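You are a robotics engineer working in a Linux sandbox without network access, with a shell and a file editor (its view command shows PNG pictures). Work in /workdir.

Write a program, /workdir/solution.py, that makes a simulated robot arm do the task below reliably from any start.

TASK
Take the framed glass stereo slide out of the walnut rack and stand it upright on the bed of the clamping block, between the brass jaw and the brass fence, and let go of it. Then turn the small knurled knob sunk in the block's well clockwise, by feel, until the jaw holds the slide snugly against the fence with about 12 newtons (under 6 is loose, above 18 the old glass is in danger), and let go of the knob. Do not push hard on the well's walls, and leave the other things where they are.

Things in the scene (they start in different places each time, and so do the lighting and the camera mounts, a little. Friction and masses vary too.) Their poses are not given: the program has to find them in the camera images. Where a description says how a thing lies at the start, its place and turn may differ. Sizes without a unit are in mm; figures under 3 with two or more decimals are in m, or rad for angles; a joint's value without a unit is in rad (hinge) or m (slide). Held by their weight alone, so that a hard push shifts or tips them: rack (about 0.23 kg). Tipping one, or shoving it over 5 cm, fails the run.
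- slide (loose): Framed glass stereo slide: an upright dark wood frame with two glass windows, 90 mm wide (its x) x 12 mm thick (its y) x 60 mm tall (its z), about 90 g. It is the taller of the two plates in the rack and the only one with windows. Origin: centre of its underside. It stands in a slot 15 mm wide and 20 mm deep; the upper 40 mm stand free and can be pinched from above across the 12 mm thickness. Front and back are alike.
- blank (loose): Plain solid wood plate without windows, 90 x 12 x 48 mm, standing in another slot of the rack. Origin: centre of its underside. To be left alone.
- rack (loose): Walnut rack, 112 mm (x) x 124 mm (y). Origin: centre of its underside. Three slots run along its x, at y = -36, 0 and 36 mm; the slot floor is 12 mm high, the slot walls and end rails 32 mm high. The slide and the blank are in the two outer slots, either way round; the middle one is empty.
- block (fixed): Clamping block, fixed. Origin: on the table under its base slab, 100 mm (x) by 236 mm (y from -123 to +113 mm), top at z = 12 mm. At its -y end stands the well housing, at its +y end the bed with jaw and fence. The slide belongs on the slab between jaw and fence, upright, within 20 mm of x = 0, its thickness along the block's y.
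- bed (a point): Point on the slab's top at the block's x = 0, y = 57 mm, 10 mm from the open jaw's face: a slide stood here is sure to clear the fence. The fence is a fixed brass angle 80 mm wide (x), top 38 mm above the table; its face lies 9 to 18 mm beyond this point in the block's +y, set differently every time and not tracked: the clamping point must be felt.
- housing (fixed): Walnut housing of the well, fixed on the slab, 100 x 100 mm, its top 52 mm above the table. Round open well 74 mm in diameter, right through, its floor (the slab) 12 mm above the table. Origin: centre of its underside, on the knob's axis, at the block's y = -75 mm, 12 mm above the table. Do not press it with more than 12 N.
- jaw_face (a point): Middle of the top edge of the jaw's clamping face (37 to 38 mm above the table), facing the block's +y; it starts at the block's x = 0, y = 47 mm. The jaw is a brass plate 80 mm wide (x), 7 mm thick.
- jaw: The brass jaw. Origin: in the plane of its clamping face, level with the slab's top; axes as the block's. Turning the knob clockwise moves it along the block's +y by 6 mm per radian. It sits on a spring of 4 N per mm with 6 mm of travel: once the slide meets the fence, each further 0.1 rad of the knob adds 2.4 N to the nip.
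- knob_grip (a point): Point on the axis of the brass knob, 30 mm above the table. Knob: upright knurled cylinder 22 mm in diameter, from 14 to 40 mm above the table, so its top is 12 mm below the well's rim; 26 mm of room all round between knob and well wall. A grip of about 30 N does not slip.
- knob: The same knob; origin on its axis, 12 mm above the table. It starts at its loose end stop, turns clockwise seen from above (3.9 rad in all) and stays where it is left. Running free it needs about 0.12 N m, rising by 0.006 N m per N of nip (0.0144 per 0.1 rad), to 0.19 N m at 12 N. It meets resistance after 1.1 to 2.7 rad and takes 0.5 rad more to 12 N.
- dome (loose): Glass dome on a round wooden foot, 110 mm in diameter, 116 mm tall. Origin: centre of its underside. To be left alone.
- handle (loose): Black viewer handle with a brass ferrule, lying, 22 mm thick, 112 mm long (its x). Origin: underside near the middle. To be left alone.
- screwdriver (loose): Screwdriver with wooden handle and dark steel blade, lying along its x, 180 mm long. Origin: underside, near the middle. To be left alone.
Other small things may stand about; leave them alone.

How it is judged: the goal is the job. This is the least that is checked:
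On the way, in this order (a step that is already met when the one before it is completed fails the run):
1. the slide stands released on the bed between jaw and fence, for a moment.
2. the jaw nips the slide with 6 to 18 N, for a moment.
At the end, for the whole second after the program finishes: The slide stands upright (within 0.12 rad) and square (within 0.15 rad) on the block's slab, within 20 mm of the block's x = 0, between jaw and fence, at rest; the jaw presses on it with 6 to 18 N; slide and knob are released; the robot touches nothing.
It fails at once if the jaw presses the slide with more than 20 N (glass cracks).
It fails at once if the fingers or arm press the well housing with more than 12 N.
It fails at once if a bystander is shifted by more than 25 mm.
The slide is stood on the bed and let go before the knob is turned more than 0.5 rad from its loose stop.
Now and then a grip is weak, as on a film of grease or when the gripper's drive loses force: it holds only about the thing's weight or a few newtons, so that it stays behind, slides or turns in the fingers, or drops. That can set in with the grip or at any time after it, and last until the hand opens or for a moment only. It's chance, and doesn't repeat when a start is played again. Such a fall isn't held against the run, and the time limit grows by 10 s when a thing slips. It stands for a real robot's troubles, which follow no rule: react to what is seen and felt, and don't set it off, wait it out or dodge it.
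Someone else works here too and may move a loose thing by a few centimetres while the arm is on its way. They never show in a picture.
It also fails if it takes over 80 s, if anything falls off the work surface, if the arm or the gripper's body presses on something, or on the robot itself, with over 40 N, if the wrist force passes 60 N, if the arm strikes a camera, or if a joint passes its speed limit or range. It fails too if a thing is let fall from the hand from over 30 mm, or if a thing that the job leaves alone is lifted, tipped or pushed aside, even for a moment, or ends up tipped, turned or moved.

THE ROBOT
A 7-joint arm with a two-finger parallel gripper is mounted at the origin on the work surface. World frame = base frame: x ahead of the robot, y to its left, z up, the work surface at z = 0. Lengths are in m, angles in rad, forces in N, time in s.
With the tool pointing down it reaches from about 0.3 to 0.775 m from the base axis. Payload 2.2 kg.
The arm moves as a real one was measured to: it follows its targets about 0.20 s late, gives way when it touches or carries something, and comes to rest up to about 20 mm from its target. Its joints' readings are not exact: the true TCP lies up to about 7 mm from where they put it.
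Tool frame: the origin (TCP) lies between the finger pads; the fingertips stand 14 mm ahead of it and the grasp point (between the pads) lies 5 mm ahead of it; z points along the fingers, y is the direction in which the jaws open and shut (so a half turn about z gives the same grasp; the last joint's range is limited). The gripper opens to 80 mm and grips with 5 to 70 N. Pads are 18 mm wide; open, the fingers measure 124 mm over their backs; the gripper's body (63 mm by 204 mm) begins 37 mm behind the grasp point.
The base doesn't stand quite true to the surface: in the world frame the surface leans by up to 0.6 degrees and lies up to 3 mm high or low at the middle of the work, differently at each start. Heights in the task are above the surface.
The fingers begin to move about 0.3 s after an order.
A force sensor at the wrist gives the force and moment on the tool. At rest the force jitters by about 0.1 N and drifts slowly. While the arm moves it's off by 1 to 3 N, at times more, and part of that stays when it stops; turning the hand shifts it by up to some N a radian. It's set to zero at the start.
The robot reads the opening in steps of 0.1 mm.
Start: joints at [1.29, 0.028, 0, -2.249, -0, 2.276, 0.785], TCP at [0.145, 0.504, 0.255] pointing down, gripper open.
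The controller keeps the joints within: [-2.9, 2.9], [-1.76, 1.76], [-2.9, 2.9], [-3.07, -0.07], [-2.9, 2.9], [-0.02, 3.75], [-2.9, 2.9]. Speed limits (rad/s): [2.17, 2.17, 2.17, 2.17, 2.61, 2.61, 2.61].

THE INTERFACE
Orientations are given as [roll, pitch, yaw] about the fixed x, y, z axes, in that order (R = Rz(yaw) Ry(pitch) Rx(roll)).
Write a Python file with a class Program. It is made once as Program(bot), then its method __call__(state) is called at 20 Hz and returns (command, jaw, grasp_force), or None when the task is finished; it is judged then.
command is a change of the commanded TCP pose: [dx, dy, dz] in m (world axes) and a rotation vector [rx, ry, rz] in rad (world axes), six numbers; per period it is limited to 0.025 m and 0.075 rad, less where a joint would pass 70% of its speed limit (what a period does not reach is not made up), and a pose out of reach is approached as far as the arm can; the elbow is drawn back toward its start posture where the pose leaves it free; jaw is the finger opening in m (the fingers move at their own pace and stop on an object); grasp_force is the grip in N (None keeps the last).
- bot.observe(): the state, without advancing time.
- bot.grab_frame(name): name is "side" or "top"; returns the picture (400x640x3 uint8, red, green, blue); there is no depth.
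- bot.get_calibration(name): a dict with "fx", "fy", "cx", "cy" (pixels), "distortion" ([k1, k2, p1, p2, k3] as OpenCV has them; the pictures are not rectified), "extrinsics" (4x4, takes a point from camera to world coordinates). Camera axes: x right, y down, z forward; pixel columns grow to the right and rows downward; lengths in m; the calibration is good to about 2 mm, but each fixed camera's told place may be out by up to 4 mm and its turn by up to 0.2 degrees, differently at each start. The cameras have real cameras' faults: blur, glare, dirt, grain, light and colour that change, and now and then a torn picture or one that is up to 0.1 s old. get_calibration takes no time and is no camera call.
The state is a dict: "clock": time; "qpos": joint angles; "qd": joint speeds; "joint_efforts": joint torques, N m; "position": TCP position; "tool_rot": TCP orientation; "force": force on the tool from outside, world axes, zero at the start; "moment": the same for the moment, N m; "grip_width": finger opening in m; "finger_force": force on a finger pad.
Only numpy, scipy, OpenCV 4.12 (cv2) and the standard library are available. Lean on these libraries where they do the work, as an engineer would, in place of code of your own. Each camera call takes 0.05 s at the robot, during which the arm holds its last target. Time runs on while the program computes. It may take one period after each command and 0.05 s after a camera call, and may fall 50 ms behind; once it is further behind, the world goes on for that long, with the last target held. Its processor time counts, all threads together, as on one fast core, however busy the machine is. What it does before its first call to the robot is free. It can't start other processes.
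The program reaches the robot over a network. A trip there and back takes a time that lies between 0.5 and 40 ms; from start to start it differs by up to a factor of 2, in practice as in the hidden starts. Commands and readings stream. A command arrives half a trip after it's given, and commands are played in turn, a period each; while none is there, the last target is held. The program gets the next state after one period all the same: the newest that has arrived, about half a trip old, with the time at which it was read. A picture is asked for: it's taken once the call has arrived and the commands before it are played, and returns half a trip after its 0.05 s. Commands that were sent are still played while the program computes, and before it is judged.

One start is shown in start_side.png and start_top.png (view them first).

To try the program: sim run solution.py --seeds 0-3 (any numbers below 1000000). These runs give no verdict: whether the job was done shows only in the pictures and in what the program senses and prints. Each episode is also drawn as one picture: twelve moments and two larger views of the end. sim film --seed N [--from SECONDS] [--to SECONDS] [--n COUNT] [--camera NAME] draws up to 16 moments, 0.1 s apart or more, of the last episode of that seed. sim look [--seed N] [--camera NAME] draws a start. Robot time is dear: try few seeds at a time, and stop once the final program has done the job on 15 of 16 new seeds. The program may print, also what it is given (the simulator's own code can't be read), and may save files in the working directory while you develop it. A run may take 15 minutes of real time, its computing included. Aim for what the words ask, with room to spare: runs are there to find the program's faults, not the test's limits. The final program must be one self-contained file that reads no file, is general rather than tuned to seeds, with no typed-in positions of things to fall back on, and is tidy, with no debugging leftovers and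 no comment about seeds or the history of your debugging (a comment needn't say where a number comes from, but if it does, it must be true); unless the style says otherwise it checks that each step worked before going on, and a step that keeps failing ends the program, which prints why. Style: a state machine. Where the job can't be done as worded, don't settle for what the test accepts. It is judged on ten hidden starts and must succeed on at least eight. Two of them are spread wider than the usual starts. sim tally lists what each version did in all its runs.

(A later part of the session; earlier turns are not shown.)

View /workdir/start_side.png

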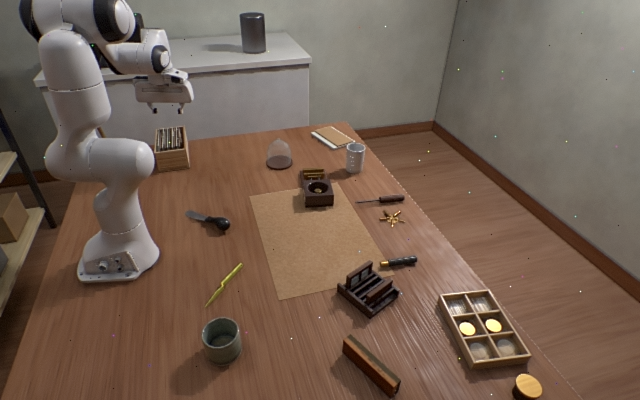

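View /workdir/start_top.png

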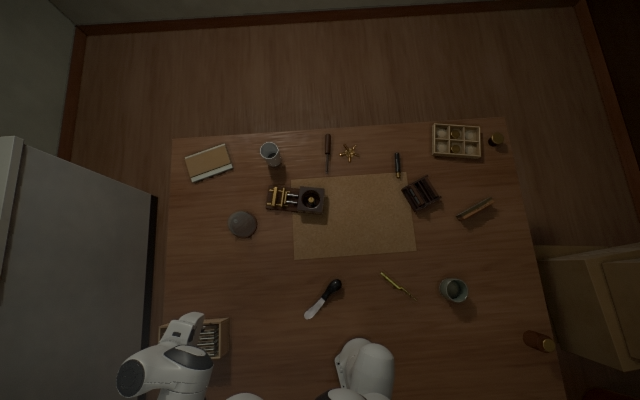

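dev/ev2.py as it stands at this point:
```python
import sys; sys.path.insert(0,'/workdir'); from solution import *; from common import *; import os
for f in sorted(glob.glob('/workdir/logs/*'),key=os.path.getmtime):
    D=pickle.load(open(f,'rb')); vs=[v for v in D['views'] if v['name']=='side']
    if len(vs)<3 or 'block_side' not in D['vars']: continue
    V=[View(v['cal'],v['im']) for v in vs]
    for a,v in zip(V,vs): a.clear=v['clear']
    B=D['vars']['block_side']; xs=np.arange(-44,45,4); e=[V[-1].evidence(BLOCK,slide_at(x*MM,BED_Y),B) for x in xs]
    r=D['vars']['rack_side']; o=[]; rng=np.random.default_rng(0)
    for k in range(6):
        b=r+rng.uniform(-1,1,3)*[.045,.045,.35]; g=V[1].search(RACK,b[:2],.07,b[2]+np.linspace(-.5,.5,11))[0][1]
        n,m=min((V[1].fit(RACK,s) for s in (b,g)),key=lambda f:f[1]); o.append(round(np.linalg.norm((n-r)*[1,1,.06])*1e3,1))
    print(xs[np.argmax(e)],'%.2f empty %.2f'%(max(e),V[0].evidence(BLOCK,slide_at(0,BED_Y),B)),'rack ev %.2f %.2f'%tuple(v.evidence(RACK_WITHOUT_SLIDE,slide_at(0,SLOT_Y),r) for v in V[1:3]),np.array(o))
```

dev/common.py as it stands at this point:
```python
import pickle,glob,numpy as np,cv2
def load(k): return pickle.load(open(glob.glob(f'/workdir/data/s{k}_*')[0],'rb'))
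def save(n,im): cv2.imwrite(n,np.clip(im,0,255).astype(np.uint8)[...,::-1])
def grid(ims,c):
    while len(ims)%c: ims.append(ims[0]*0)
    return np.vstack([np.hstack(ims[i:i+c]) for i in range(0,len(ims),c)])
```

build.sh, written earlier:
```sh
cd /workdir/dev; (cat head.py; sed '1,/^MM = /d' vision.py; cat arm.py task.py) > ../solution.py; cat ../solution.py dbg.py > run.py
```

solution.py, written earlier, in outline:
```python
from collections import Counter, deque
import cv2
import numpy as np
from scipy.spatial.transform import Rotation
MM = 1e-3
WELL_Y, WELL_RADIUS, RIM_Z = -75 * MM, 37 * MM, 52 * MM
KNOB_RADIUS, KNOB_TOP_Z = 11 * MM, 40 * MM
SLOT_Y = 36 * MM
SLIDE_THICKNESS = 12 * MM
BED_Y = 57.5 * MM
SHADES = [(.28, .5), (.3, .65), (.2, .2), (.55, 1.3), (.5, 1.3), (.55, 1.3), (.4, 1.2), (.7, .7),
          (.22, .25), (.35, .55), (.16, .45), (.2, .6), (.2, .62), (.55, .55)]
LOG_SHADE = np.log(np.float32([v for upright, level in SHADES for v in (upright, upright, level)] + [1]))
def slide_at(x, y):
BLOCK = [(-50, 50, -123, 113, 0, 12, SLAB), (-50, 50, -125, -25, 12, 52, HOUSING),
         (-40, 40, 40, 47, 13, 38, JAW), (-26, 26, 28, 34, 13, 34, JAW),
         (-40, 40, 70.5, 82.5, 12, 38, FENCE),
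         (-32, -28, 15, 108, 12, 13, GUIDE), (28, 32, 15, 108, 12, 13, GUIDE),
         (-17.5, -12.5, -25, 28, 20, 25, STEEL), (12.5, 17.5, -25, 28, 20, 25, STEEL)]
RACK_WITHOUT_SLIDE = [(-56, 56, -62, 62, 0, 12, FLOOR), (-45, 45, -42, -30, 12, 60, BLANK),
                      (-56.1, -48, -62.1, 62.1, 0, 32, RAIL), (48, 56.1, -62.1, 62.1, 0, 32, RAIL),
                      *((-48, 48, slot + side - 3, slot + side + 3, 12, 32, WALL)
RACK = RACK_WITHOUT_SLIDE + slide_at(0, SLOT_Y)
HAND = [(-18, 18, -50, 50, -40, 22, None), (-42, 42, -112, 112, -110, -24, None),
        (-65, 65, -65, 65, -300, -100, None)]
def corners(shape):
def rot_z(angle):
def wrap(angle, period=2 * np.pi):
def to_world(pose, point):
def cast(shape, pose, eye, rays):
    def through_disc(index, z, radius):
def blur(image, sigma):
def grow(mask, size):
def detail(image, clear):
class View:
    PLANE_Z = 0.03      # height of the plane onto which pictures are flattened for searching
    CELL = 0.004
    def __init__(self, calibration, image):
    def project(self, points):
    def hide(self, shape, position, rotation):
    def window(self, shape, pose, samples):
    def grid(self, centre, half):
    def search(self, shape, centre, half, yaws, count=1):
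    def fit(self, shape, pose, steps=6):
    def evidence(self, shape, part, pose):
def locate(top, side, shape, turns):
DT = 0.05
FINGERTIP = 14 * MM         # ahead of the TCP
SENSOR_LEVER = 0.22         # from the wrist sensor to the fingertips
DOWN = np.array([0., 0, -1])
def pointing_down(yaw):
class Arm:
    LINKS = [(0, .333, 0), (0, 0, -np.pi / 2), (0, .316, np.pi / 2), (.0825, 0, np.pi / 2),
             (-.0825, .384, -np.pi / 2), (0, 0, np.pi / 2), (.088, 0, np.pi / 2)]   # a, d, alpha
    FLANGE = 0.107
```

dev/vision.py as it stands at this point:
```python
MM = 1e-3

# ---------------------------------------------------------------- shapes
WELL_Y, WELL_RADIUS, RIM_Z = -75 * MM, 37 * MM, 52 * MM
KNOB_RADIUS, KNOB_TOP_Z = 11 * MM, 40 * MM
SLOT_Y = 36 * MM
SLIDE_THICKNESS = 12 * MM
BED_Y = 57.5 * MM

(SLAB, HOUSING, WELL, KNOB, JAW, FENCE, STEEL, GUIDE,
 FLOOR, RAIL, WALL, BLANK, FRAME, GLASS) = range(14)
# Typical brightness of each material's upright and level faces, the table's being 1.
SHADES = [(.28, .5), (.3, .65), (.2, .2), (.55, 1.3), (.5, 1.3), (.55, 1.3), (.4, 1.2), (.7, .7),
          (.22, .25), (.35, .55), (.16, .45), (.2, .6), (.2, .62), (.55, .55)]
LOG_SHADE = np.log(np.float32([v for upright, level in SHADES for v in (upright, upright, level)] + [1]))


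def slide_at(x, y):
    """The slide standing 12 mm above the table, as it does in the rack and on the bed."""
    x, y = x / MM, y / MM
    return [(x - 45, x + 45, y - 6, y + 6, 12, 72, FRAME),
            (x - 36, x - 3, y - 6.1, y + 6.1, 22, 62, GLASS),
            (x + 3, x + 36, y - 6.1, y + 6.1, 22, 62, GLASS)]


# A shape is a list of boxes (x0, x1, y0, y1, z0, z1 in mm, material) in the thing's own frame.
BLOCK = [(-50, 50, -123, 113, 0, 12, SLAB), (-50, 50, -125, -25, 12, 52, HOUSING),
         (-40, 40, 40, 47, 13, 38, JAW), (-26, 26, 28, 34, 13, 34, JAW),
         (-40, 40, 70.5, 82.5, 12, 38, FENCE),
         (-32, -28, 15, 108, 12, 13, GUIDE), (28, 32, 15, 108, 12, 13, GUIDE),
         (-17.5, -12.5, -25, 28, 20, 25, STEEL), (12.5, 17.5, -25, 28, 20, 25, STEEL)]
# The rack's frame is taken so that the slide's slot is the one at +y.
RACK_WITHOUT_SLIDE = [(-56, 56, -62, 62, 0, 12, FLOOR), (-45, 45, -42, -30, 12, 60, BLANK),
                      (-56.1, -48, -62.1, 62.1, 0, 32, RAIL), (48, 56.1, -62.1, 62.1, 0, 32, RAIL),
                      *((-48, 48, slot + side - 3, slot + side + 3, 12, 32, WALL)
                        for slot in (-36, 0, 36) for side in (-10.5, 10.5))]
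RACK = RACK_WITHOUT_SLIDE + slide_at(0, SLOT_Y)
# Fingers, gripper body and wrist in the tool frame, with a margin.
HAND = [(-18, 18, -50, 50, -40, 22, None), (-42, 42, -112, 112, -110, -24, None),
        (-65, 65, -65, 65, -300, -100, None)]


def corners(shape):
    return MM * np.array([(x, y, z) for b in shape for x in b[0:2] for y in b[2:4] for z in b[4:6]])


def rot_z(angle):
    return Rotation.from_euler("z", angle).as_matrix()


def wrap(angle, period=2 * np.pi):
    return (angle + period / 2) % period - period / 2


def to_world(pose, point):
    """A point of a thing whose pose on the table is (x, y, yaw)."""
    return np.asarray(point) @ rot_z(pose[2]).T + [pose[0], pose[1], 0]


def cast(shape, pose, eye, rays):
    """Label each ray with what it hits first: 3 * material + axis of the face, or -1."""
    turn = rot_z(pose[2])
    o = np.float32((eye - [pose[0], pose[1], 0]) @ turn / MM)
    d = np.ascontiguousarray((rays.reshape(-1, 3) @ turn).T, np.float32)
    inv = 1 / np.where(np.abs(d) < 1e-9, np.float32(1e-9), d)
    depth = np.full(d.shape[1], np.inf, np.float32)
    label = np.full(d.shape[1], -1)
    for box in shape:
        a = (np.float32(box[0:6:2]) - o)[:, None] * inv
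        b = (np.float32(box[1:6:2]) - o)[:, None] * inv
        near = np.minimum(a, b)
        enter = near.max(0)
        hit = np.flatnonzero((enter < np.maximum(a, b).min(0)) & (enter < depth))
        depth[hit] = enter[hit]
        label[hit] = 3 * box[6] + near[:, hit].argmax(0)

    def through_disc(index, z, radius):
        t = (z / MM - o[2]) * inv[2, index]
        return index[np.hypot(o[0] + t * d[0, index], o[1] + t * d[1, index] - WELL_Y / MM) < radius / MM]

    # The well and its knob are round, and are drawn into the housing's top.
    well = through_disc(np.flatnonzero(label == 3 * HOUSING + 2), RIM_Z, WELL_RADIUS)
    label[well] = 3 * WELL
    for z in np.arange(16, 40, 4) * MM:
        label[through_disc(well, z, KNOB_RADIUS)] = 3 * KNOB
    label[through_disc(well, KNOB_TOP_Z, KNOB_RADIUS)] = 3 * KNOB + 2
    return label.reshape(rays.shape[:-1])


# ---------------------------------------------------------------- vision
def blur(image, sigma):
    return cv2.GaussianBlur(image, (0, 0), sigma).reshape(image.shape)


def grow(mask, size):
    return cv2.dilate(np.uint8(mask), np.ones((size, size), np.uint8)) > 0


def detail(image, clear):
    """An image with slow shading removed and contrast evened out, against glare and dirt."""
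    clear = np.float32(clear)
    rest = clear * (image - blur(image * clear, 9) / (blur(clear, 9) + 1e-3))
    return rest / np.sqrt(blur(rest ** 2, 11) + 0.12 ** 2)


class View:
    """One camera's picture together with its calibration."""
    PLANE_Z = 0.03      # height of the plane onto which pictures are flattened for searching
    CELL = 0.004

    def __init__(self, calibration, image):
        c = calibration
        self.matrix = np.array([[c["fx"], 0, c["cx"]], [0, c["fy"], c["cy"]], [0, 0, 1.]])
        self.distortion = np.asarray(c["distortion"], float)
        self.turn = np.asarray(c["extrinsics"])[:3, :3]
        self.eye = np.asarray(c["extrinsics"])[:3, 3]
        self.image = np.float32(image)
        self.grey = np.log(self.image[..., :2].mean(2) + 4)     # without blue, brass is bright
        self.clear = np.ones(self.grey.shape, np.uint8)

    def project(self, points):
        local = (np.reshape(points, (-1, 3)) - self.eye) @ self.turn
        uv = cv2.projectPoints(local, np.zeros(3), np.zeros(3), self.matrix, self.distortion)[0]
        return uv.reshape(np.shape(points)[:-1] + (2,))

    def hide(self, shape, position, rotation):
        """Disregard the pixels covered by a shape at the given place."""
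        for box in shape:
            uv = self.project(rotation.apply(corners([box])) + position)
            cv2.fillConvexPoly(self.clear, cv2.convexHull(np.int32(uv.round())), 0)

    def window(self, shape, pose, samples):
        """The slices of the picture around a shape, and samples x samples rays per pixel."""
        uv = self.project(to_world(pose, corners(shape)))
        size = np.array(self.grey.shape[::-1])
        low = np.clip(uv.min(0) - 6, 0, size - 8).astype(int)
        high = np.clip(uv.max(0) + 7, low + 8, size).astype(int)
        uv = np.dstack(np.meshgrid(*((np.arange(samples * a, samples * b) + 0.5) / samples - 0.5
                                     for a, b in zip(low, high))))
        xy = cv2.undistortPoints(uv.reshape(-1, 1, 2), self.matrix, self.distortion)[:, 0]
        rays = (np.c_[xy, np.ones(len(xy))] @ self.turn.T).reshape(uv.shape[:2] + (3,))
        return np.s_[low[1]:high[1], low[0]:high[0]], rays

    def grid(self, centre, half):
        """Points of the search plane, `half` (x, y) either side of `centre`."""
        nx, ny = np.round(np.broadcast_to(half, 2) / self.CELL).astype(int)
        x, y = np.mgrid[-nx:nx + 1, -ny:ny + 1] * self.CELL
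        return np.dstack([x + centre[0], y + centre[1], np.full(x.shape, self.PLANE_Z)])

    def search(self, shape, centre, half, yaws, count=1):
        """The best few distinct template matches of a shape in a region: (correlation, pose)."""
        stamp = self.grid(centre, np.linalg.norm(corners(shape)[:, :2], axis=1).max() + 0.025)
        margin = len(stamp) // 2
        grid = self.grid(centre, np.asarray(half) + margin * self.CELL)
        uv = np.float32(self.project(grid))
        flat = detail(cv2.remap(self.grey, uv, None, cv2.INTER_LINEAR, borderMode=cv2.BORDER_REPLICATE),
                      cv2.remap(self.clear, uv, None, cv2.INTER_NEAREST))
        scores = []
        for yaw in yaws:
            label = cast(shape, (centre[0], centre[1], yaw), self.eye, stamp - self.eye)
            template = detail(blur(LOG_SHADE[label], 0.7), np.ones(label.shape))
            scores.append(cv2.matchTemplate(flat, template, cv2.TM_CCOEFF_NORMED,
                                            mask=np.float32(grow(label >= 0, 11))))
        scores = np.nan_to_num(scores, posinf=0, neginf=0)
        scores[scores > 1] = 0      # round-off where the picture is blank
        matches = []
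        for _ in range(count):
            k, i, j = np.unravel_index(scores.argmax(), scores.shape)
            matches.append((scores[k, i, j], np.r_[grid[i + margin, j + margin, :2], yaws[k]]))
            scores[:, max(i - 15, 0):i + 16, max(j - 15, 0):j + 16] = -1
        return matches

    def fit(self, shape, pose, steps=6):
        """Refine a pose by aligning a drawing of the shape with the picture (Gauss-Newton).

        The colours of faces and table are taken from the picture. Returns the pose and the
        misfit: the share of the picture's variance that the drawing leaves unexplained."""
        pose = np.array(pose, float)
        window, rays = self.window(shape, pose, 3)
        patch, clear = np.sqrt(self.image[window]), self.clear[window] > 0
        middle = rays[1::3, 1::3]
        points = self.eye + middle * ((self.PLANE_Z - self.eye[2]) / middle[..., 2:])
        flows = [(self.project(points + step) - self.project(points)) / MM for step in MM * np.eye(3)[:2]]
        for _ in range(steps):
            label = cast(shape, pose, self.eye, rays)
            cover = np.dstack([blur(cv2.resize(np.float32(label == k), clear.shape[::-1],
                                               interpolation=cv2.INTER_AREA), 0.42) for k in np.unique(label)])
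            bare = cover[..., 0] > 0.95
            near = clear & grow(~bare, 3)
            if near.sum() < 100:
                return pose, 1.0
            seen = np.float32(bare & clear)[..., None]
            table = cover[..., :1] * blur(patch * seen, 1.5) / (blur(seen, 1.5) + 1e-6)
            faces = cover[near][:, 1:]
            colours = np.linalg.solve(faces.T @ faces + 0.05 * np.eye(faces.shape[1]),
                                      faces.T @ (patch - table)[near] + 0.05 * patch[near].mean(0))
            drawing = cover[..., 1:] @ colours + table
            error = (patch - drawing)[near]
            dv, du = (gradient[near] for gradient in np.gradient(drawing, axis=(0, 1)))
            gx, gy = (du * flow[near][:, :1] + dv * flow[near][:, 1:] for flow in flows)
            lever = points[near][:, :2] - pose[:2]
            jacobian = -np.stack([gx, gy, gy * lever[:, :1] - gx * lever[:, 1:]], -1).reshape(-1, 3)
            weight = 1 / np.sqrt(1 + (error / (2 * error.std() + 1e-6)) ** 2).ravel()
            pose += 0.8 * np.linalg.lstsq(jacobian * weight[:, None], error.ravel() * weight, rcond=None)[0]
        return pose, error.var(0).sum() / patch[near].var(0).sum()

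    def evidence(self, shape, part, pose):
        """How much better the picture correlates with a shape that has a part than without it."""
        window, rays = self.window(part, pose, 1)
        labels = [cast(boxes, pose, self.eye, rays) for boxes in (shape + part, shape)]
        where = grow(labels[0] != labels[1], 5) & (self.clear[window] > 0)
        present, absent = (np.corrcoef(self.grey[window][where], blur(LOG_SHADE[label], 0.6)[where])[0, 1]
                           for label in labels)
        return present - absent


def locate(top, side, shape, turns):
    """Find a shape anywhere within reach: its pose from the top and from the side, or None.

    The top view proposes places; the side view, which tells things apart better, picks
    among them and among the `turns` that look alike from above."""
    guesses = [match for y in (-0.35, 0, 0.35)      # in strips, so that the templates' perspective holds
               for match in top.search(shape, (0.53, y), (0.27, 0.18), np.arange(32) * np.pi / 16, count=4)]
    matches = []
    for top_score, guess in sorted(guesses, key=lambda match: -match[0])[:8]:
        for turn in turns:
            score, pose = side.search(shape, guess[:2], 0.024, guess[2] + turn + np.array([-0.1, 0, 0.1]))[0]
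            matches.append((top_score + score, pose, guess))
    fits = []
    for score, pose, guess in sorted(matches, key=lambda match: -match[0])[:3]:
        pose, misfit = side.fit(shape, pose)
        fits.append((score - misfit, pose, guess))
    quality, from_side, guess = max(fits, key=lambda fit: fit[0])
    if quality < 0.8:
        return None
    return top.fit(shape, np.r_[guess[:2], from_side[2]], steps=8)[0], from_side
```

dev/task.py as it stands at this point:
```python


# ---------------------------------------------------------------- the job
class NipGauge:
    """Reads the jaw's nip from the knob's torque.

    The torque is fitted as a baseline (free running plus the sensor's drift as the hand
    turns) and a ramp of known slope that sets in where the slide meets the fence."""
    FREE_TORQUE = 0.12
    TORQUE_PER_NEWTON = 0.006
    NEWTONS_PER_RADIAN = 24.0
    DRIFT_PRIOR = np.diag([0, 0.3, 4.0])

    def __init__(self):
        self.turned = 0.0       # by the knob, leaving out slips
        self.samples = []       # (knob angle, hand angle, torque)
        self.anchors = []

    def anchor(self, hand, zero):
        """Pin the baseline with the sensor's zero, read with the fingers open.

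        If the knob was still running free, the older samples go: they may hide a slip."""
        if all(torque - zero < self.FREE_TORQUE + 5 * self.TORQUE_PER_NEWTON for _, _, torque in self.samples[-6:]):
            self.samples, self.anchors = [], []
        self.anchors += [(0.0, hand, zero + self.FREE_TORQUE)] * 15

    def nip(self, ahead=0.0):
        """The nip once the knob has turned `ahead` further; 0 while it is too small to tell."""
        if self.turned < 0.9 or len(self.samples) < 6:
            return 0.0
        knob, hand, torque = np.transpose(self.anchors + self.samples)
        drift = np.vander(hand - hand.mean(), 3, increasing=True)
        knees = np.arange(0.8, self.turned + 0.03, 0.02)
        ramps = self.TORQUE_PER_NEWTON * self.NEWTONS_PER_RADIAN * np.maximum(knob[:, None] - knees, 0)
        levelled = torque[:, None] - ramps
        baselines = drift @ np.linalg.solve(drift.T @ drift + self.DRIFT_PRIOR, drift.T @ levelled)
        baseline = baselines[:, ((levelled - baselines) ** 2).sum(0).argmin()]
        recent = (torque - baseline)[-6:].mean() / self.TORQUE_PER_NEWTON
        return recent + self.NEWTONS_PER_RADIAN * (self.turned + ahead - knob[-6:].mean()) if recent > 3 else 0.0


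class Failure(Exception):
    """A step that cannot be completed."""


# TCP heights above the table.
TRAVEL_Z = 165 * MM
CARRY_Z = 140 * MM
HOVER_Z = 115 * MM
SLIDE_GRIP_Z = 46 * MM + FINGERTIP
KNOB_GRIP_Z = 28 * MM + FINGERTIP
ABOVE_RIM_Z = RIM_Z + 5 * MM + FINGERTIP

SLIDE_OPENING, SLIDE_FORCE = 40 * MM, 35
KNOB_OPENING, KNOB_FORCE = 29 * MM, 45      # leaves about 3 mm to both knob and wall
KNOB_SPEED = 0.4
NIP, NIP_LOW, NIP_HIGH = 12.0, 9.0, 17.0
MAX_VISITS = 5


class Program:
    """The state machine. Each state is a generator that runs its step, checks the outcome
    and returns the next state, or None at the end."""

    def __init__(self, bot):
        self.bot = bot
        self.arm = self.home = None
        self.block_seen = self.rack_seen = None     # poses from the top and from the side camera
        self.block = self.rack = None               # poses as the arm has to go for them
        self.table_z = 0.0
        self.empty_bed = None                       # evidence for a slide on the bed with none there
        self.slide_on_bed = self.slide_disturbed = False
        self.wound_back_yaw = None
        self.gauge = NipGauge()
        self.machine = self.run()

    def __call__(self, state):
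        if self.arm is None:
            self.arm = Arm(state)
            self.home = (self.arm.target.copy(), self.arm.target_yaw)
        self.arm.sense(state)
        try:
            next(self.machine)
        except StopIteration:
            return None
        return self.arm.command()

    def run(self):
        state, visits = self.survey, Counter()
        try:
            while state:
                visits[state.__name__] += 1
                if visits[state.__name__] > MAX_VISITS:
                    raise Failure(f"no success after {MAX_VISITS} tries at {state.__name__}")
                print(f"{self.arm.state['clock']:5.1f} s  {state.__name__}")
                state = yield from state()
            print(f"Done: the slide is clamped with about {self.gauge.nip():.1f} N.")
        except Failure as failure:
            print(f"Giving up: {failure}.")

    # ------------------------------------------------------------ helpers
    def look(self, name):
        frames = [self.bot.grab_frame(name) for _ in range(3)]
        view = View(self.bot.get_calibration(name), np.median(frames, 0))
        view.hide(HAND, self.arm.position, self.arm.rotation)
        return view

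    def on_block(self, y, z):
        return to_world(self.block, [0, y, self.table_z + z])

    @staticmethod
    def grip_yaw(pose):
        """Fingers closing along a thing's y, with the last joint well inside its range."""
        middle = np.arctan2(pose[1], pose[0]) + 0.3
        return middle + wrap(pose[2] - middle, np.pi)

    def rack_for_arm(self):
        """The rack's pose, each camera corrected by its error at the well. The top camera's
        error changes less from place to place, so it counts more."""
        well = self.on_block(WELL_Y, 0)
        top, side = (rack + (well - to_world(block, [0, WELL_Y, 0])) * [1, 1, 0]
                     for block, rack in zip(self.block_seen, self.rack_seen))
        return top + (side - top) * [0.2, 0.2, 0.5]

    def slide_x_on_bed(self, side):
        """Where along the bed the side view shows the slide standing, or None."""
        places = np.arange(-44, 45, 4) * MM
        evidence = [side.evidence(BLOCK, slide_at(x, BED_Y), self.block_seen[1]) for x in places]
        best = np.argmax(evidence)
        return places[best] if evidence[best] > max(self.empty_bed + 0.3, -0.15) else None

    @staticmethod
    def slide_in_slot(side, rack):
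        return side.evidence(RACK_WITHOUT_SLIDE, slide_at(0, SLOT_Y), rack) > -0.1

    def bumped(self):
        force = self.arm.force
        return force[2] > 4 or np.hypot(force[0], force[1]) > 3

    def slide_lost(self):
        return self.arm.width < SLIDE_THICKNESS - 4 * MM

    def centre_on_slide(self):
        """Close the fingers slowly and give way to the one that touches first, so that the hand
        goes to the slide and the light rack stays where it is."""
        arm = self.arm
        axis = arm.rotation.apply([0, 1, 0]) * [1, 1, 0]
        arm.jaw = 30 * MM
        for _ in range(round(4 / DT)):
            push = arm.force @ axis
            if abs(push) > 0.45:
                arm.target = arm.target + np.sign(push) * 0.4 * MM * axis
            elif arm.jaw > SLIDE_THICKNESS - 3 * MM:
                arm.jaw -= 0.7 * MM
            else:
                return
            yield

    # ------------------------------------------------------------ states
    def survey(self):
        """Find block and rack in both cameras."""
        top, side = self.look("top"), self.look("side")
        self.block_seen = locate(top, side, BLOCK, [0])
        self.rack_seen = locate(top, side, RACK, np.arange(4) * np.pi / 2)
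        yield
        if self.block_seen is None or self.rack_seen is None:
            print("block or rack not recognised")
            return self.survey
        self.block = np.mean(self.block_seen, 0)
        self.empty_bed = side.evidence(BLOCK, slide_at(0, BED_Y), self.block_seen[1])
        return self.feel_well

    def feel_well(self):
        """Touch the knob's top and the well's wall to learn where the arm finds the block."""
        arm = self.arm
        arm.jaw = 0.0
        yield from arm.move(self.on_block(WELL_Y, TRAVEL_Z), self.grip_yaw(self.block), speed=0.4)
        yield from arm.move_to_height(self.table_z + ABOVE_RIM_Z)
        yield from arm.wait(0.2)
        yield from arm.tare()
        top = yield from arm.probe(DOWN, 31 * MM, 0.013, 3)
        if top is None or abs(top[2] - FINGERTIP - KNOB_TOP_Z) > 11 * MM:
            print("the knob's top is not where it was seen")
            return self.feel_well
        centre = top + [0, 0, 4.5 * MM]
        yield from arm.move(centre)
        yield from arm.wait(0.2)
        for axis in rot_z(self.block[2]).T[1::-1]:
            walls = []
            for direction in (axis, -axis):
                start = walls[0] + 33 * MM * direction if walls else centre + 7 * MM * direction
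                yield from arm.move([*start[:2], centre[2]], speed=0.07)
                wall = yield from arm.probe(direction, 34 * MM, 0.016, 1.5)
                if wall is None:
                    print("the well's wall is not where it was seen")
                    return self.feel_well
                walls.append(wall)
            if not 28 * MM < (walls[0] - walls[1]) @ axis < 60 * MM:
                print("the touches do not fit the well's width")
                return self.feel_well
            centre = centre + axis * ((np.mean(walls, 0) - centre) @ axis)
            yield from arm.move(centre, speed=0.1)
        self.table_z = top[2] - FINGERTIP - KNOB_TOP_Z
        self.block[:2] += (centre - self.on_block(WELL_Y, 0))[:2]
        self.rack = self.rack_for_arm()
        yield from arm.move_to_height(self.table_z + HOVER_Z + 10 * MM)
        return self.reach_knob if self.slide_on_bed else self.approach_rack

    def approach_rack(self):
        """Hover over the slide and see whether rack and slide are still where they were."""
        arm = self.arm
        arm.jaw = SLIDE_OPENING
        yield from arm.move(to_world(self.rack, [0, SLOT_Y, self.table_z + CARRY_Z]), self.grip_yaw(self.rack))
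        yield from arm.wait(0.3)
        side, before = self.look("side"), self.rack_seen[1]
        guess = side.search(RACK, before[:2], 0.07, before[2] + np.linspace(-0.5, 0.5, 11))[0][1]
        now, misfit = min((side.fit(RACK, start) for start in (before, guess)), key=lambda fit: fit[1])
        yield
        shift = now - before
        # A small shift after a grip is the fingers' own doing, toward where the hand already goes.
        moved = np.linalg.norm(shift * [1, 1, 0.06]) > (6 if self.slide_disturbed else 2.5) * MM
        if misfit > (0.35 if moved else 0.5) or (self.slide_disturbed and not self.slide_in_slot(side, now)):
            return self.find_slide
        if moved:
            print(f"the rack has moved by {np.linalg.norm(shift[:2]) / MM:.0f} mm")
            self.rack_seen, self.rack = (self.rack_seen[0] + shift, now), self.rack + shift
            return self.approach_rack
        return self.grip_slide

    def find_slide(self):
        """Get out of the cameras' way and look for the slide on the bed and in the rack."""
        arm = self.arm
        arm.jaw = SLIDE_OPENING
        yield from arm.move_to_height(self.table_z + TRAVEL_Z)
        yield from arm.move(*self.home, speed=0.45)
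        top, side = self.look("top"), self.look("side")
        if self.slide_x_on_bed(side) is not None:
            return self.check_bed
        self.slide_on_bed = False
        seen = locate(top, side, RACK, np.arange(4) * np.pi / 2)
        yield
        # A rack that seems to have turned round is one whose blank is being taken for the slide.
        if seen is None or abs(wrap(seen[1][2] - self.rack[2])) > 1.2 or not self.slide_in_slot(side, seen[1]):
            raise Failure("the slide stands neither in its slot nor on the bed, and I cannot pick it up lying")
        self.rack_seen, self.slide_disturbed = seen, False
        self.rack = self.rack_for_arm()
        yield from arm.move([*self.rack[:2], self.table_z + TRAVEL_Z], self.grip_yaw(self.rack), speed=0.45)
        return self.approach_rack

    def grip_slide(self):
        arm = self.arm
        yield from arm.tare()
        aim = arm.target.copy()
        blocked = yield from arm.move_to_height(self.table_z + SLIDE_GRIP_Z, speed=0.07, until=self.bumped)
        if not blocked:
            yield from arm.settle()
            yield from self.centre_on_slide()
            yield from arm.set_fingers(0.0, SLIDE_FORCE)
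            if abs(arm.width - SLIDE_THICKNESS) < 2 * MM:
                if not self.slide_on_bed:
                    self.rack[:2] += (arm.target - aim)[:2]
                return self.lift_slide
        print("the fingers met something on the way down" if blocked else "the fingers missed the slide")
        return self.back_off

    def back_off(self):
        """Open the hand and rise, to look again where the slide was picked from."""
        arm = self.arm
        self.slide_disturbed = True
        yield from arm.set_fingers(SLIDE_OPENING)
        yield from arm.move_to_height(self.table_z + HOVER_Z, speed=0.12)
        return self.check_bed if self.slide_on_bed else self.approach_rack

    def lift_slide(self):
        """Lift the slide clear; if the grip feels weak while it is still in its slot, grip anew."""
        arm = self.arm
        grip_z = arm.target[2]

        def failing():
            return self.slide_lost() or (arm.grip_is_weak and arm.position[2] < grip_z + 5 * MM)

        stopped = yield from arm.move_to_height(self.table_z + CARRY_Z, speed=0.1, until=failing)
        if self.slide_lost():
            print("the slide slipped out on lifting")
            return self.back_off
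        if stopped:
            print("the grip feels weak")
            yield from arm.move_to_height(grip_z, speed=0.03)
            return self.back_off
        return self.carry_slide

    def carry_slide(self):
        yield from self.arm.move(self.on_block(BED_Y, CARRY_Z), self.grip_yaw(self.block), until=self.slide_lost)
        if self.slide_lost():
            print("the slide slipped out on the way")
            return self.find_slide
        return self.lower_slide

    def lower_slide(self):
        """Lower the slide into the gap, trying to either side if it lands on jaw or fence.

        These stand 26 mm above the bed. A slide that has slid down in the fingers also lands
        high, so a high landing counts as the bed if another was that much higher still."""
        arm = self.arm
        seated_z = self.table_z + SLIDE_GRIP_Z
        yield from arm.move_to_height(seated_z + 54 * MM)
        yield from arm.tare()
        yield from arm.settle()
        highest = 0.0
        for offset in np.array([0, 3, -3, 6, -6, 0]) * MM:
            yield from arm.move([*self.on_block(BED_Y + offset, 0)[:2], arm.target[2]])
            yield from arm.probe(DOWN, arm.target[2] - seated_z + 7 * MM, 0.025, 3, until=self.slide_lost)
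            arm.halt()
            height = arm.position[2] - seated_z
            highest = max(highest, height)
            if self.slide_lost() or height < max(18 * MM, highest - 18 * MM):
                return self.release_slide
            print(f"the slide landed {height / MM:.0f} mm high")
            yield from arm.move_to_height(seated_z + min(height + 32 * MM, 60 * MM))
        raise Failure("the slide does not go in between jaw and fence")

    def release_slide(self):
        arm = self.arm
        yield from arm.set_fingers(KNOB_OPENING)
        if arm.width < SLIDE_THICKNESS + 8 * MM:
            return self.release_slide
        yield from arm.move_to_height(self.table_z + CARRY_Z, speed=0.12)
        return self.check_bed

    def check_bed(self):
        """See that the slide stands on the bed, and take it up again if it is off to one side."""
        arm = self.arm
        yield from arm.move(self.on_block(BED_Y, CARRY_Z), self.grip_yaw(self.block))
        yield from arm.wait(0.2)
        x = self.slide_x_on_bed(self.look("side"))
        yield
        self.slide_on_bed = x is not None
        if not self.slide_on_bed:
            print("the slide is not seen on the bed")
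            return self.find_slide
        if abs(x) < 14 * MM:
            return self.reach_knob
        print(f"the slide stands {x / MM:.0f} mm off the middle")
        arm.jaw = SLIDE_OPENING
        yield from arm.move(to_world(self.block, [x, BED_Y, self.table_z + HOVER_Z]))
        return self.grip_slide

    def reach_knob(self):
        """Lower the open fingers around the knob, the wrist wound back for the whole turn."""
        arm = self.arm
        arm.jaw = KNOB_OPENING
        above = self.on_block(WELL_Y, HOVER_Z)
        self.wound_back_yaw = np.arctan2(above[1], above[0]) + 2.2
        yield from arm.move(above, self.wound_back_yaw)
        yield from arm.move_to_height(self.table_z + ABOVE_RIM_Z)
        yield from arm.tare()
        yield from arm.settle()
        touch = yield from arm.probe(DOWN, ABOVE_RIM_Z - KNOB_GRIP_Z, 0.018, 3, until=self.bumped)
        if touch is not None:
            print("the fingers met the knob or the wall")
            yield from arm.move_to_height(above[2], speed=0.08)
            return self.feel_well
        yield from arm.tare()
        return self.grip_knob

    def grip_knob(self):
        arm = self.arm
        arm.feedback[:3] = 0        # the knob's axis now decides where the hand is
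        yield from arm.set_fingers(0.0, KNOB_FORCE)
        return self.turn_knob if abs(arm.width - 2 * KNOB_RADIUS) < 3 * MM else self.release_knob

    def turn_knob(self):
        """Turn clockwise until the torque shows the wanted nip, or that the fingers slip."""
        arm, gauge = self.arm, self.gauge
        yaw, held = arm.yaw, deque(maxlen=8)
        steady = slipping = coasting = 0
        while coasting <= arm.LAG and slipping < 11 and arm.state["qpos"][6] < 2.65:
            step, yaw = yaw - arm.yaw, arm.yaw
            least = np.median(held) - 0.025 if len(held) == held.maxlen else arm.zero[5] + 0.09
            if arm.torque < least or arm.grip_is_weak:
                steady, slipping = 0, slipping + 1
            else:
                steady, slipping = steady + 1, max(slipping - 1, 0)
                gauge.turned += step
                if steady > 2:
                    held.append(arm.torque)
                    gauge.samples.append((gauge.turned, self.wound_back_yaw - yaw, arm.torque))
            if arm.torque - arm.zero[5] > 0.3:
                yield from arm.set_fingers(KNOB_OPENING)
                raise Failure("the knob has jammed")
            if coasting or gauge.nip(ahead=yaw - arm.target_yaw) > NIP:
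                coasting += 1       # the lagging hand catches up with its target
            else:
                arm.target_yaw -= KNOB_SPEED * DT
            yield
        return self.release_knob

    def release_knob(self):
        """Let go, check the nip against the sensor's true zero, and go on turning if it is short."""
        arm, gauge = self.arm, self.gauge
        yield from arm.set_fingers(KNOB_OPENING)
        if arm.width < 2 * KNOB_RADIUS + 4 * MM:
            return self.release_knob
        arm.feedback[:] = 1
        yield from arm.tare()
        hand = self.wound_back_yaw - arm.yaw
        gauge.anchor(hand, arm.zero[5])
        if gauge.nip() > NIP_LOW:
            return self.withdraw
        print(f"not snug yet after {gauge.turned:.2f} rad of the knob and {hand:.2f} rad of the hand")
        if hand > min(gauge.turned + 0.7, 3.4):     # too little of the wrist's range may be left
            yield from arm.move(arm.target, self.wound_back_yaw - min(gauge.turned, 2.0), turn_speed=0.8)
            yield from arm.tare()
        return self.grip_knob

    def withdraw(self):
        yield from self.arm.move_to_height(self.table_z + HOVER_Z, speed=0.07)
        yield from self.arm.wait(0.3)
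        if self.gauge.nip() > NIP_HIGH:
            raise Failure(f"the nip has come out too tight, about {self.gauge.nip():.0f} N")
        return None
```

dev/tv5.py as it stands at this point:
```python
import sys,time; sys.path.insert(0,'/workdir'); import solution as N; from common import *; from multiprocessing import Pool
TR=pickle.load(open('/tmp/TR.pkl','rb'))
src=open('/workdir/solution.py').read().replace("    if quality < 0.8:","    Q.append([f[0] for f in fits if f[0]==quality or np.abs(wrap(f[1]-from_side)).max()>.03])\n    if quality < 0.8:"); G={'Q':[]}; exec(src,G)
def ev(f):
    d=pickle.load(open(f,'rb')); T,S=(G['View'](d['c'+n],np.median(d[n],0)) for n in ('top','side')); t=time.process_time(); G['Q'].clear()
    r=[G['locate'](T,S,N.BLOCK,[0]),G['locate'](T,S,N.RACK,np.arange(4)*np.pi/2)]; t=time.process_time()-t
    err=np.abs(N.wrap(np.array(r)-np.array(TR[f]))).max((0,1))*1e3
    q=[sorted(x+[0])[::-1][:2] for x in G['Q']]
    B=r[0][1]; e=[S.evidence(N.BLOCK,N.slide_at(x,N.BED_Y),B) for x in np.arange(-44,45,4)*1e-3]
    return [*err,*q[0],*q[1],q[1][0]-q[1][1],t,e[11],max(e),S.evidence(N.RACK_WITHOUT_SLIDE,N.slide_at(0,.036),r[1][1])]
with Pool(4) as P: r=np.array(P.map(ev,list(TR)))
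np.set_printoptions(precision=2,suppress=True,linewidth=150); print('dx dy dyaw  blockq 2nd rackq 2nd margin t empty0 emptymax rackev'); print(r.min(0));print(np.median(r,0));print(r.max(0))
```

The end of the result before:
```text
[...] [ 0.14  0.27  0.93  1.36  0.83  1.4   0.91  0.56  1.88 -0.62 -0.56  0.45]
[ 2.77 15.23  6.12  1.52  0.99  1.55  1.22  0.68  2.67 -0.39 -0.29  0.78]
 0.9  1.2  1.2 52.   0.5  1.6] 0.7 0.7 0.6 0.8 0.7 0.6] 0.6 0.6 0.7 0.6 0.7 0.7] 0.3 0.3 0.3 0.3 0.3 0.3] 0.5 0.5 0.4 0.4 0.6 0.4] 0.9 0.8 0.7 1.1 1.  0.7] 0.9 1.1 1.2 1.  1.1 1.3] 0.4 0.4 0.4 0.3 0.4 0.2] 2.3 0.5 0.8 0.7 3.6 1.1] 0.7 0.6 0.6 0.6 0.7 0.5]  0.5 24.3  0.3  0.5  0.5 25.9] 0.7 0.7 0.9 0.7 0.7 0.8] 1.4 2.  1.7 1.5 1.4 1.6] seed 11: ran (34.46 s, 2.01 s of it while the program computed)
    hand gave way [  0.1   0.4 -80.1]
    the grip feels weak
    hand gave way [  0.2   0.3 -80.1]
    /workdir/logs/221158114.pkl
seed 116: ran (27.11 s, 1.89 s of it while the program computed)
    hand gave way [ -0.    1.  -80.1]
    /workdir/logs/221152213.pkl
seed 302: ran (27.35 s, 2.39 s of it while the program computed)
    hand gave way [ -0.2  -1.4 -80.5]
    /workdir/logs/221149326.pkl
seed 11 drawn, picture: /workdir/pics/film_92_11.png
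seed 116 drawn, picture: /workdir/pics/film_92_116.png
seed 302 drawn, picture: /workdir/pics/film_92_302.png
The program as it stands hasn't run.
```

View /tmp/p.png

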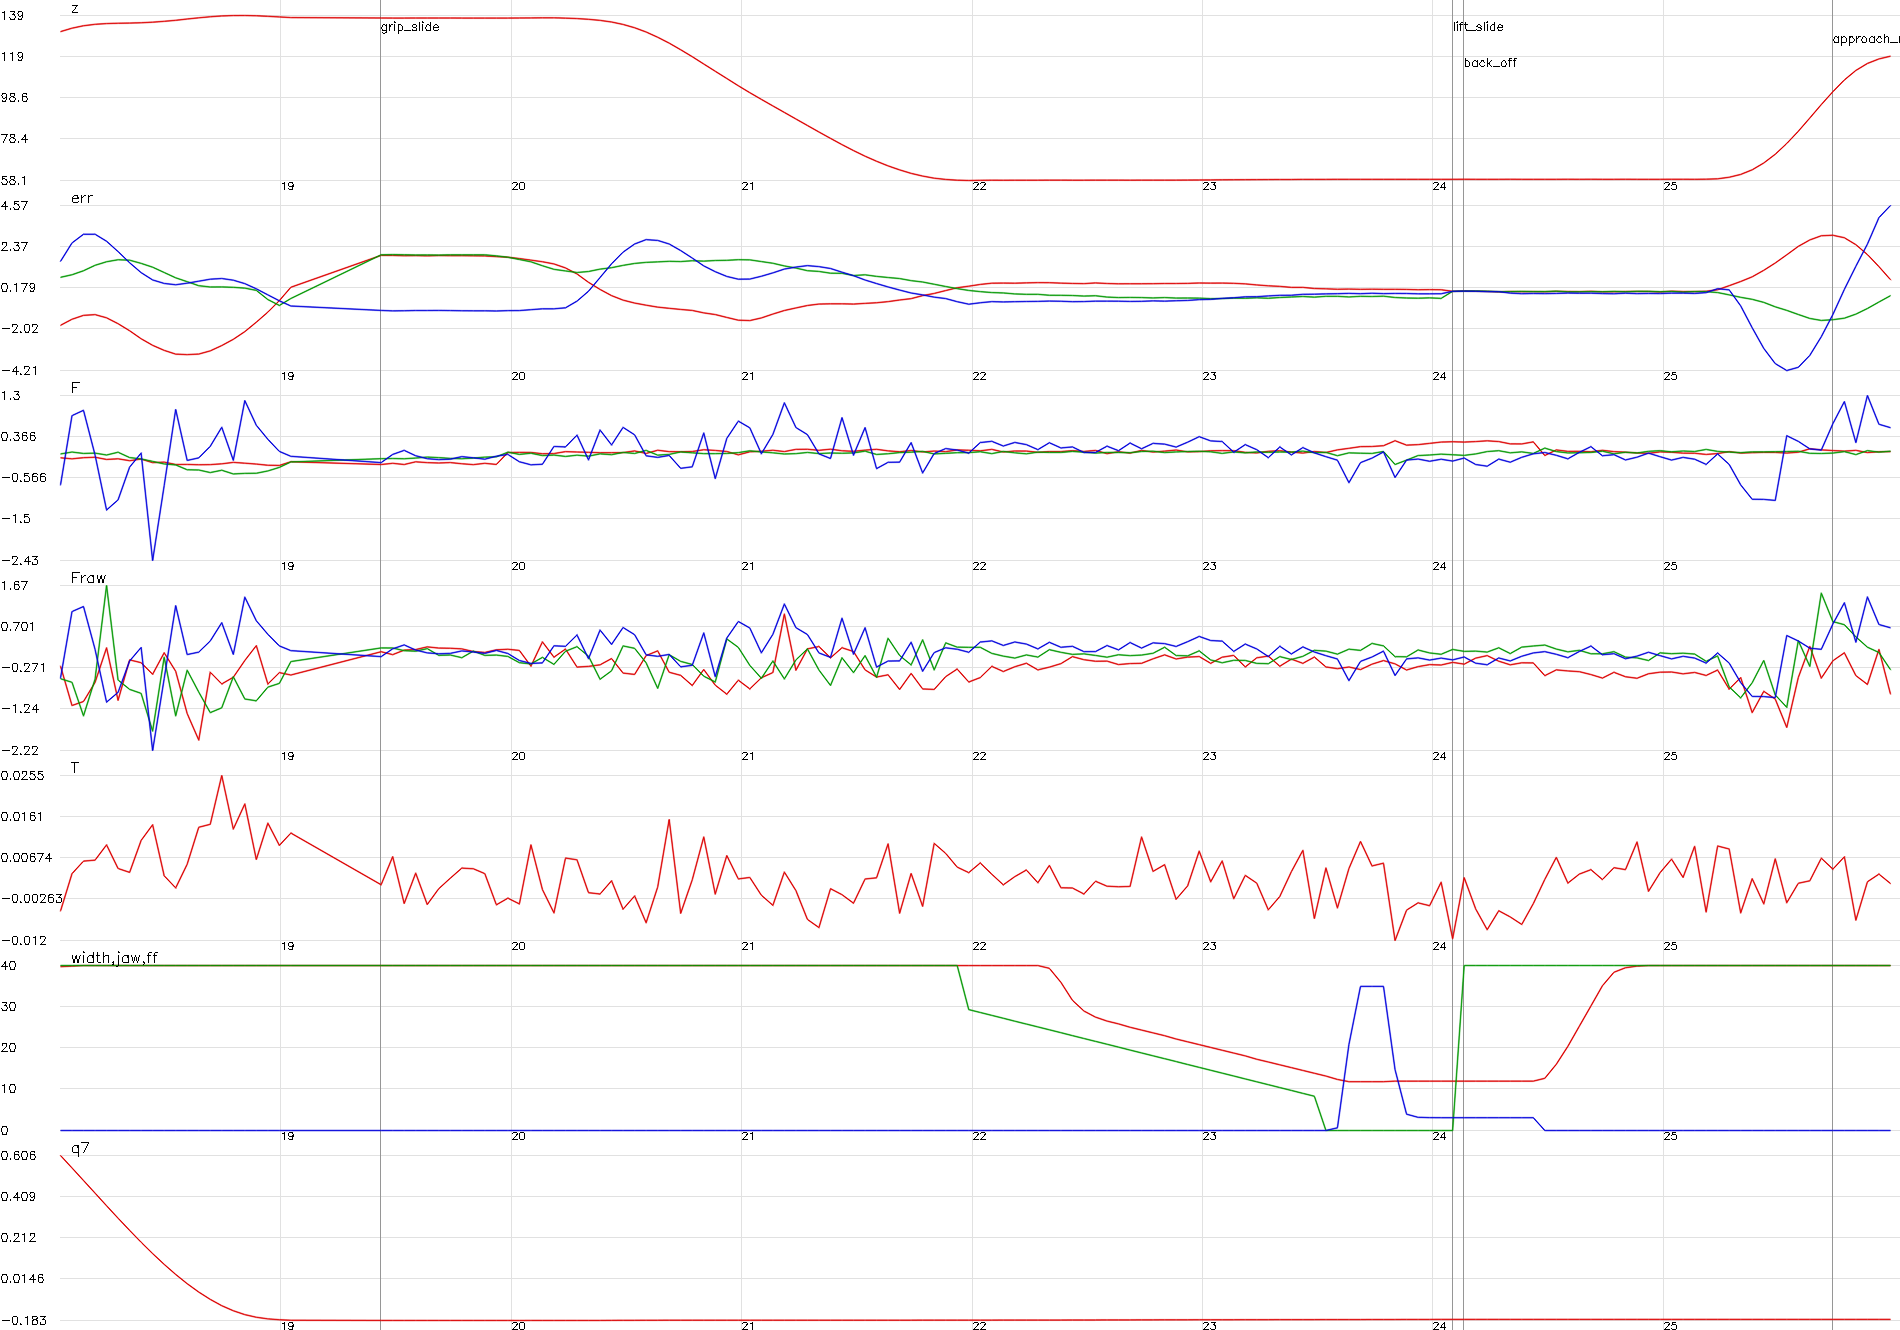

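```bash
cd /workdir/dev; sim tally | tail -2; python3 - <<'E'
s=open('vision.py').read()
a=s.index("def detail");b=s.index("class View")
s=s[:a]+'''def detail(image, clear, scale):
    """An image with slow shading removed and contrast evened out, against glare and dirt."""
    clear = np.float32(clear)
    rest = clear * (image - blur(image * clear, 5 * scale) / (blur(clear, 5 * scale) + 1e-3))
    return rest / np.sqrt(blur(rest ** 2, 6 * scale) + (0.05 * scale) ** 2)


'''+s[b:]
s=s.replace('''yaws, count=1):
        """The best few distinct template matches of a shape in a region: (correlation, pose)."""''','''yaws, count=1, scale=1):
        """The best few distinct template matches of a shape in a region: (correlation, pose).

        A larger `scale` goes more by the outline and less by fine detail."""''')
s=s.replace("cv2.INTER_NEAREST))","cv2.INTER_NEAREST), scale)").replace("0.7), np.ones(label.shape))","0.6), np.ones(label.shape), scale)").replace("label >= 0, 11","label >= 0, 3 + 4 * scale")
s=s.replace("count=4)]","count=4, scale=2)]")
s=s.replace("""    return top.fit(shape, np.r_[guess[:2], from_side[2]], steps=8)[0], from_side
""","""    # The rack's slots repeat, so the fit from the top starts at several places along the thing's y.
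    starts = (np.r_[to_world(guess, [0, y, 0])[:2], from_side[2]] for y in (-8 * MM, 0, 8 * MM))
    from_top = min((top.fit(shape, start, steps=8) for start in starts), key=lambda fit: fit[1])[0]
    return from_top, from_side
""").replace("fits.append((score - misfit, pose, guess))","fits.append((score - misfit, pose, np.r_[guess[:2], pose[2]]))")
open('vision.py','w').write(s)
s=open('task.py').read()
s=s.replace("elif arm.jaw > SLIDE_THICKNESS - 3 * MM:","elif arm.jaw > SLIDE_THICKNESS - 6 * MM:")
open('task.py','w').write(s)
E
sh build.sh; OMP_NUM_THREADS=1 python3 tv5.py; OMP_NUM_THREADS=1 python3 ev2.py | cut -d'[' -f2 | tr '\n' ' '; cat > tv7.py <<'E'
import sys; sys.path.insert(0,'/workdir'); from solution import *; from common import *; from multiprocessing import Pool
TR=pickle.load(open('/tmp/TR.pkl','rb'))
def ev(f):
    d=pickle.load(open(f,'rb')); T,S=(View(d['c'+n],np.median(d[n],0)) for n in ('top','side'))
    b=locate(T,S,BLOCK,[0]); r=locate(T,S,RACK,np.arange(4)*np.pi/2); o=[]
    for V,p in zip((T,S),r):
        fs=[V.fit(RACK,np.r_[to_world(p,[0,y*MM,0])[:2],p[2]],12) for y in (-16,-12,-8,-4,0,4,8,12,16)]
        o.append(np.linalg.norm((min(fs,key=lambda f:f[1])[0]-p)[:2])*1e3)
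    return o+[((r[1]-r[0]-b[1]+b[0])[:2]@rot_z(r[0][2])[:2,1])*1e3]
with Pool(4) as P: r=np.array(P.map(ev,list(TR)))
np.set_printoptions(precision=1,suppress=True,linewidth=200); print(r.T)
E
OMP_NUM_THREADS=1 python3 tv7.py
```

```text
version 17, dev/ra.py: 3 runs, on seeds 11,116,302; peak wrist force 8 N, highest fall 0 mm, largest shift of a thing to be left alone 2 mm
The program as it stands hasn't run.
dx dy dyaw  blockq 2nd rackq 2nd margin t empty0 emptymax rackev
[ 0.    0.02  0.07  1.13  0.25  1.19  0.41  0.25  1.83 -0.77 -0.75  0.2 ]
[ 0.17  0.47  1.12  1.29  0.74  1.37  0.78  0.63  1.92 -0.63 -0.56  0.45]
[ 1.69  6.46 13.56  1.47  0.92  1.53  1.12  0.8   2.11 -0.39 -0.29  0.78]
 0.9  1.2  1.2 52.   0.5  1.6] 0.7 0.7 0.6 0.8 0.7 0.6] 0.6 0.6 0.7 0.7 0.7 0.5] 0.3 0.3 0.3 0.3 0.3 0.3] 0.5 0.5 0.4 0.4 0.6 0.4] 0.9 0.9 0.8 0.7 1.  0.7] 0.9 1.1 0.8 1.  1.1 0.4] 0.4 0.4 0.4 0.3 0.4 0.2] 0.5 0.4 0.8 0.9 0.6 1.1] 0.7 0.6 0.6 0.6 0.7 0.5] 0.5 0.4 0.4 0.4 0.5 0.3] 0.7 0.6 0.9 0.7 0.7 0.8] 1.4 1.3 1.7 1.5 0.9 1.8] [[  0.    0.    1.8   0.5   0.1   0.2   0.5   0.3   0.1   0.1   0.2   0.6   1.    1.4   0.5   0.1   1.    0.2   0.2   0.1   6.9   0.1   0.2   2.2   0.1   2.5   0.7   0.3   0.4   0.1   1.3   0.
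    0.6   0.    0.7   0.6   0.1   0.7   0.    0.2   0.7   0.8   0.1]
 [  0.    0.    0.    0.    0.1   0.1   0.    0.    0.2   0.1   0.1   0.1   0.3   0.    0.1   0.1   0.    0.    0.    0.1   0.    0.    0.    0.    0.    0.    0.    0.1   0.1   0.    0.1   0.
    0.    0.2   0.    0.1   0.2   0.1   0.    0.2   0.1   0.    0.1]
 [ -0.7   2.3  -0.7   1.2   1.1   0.1  -1.5   2.7   7.1  -7.3  -1.6   1.4  -0.6   0.3  -1.3   6.4   3.6  -1.8  -2.9  -2.8 -10.7  -1.3  10.8  -5.6   1.3  -1.5   4.7   2.2   0.4   5.2   3.8   1.8
   -0.1  -3.6  -6.8   4.7   1.2   5.2   2.3   1.9   3.   -0.4  -3.3]]
```

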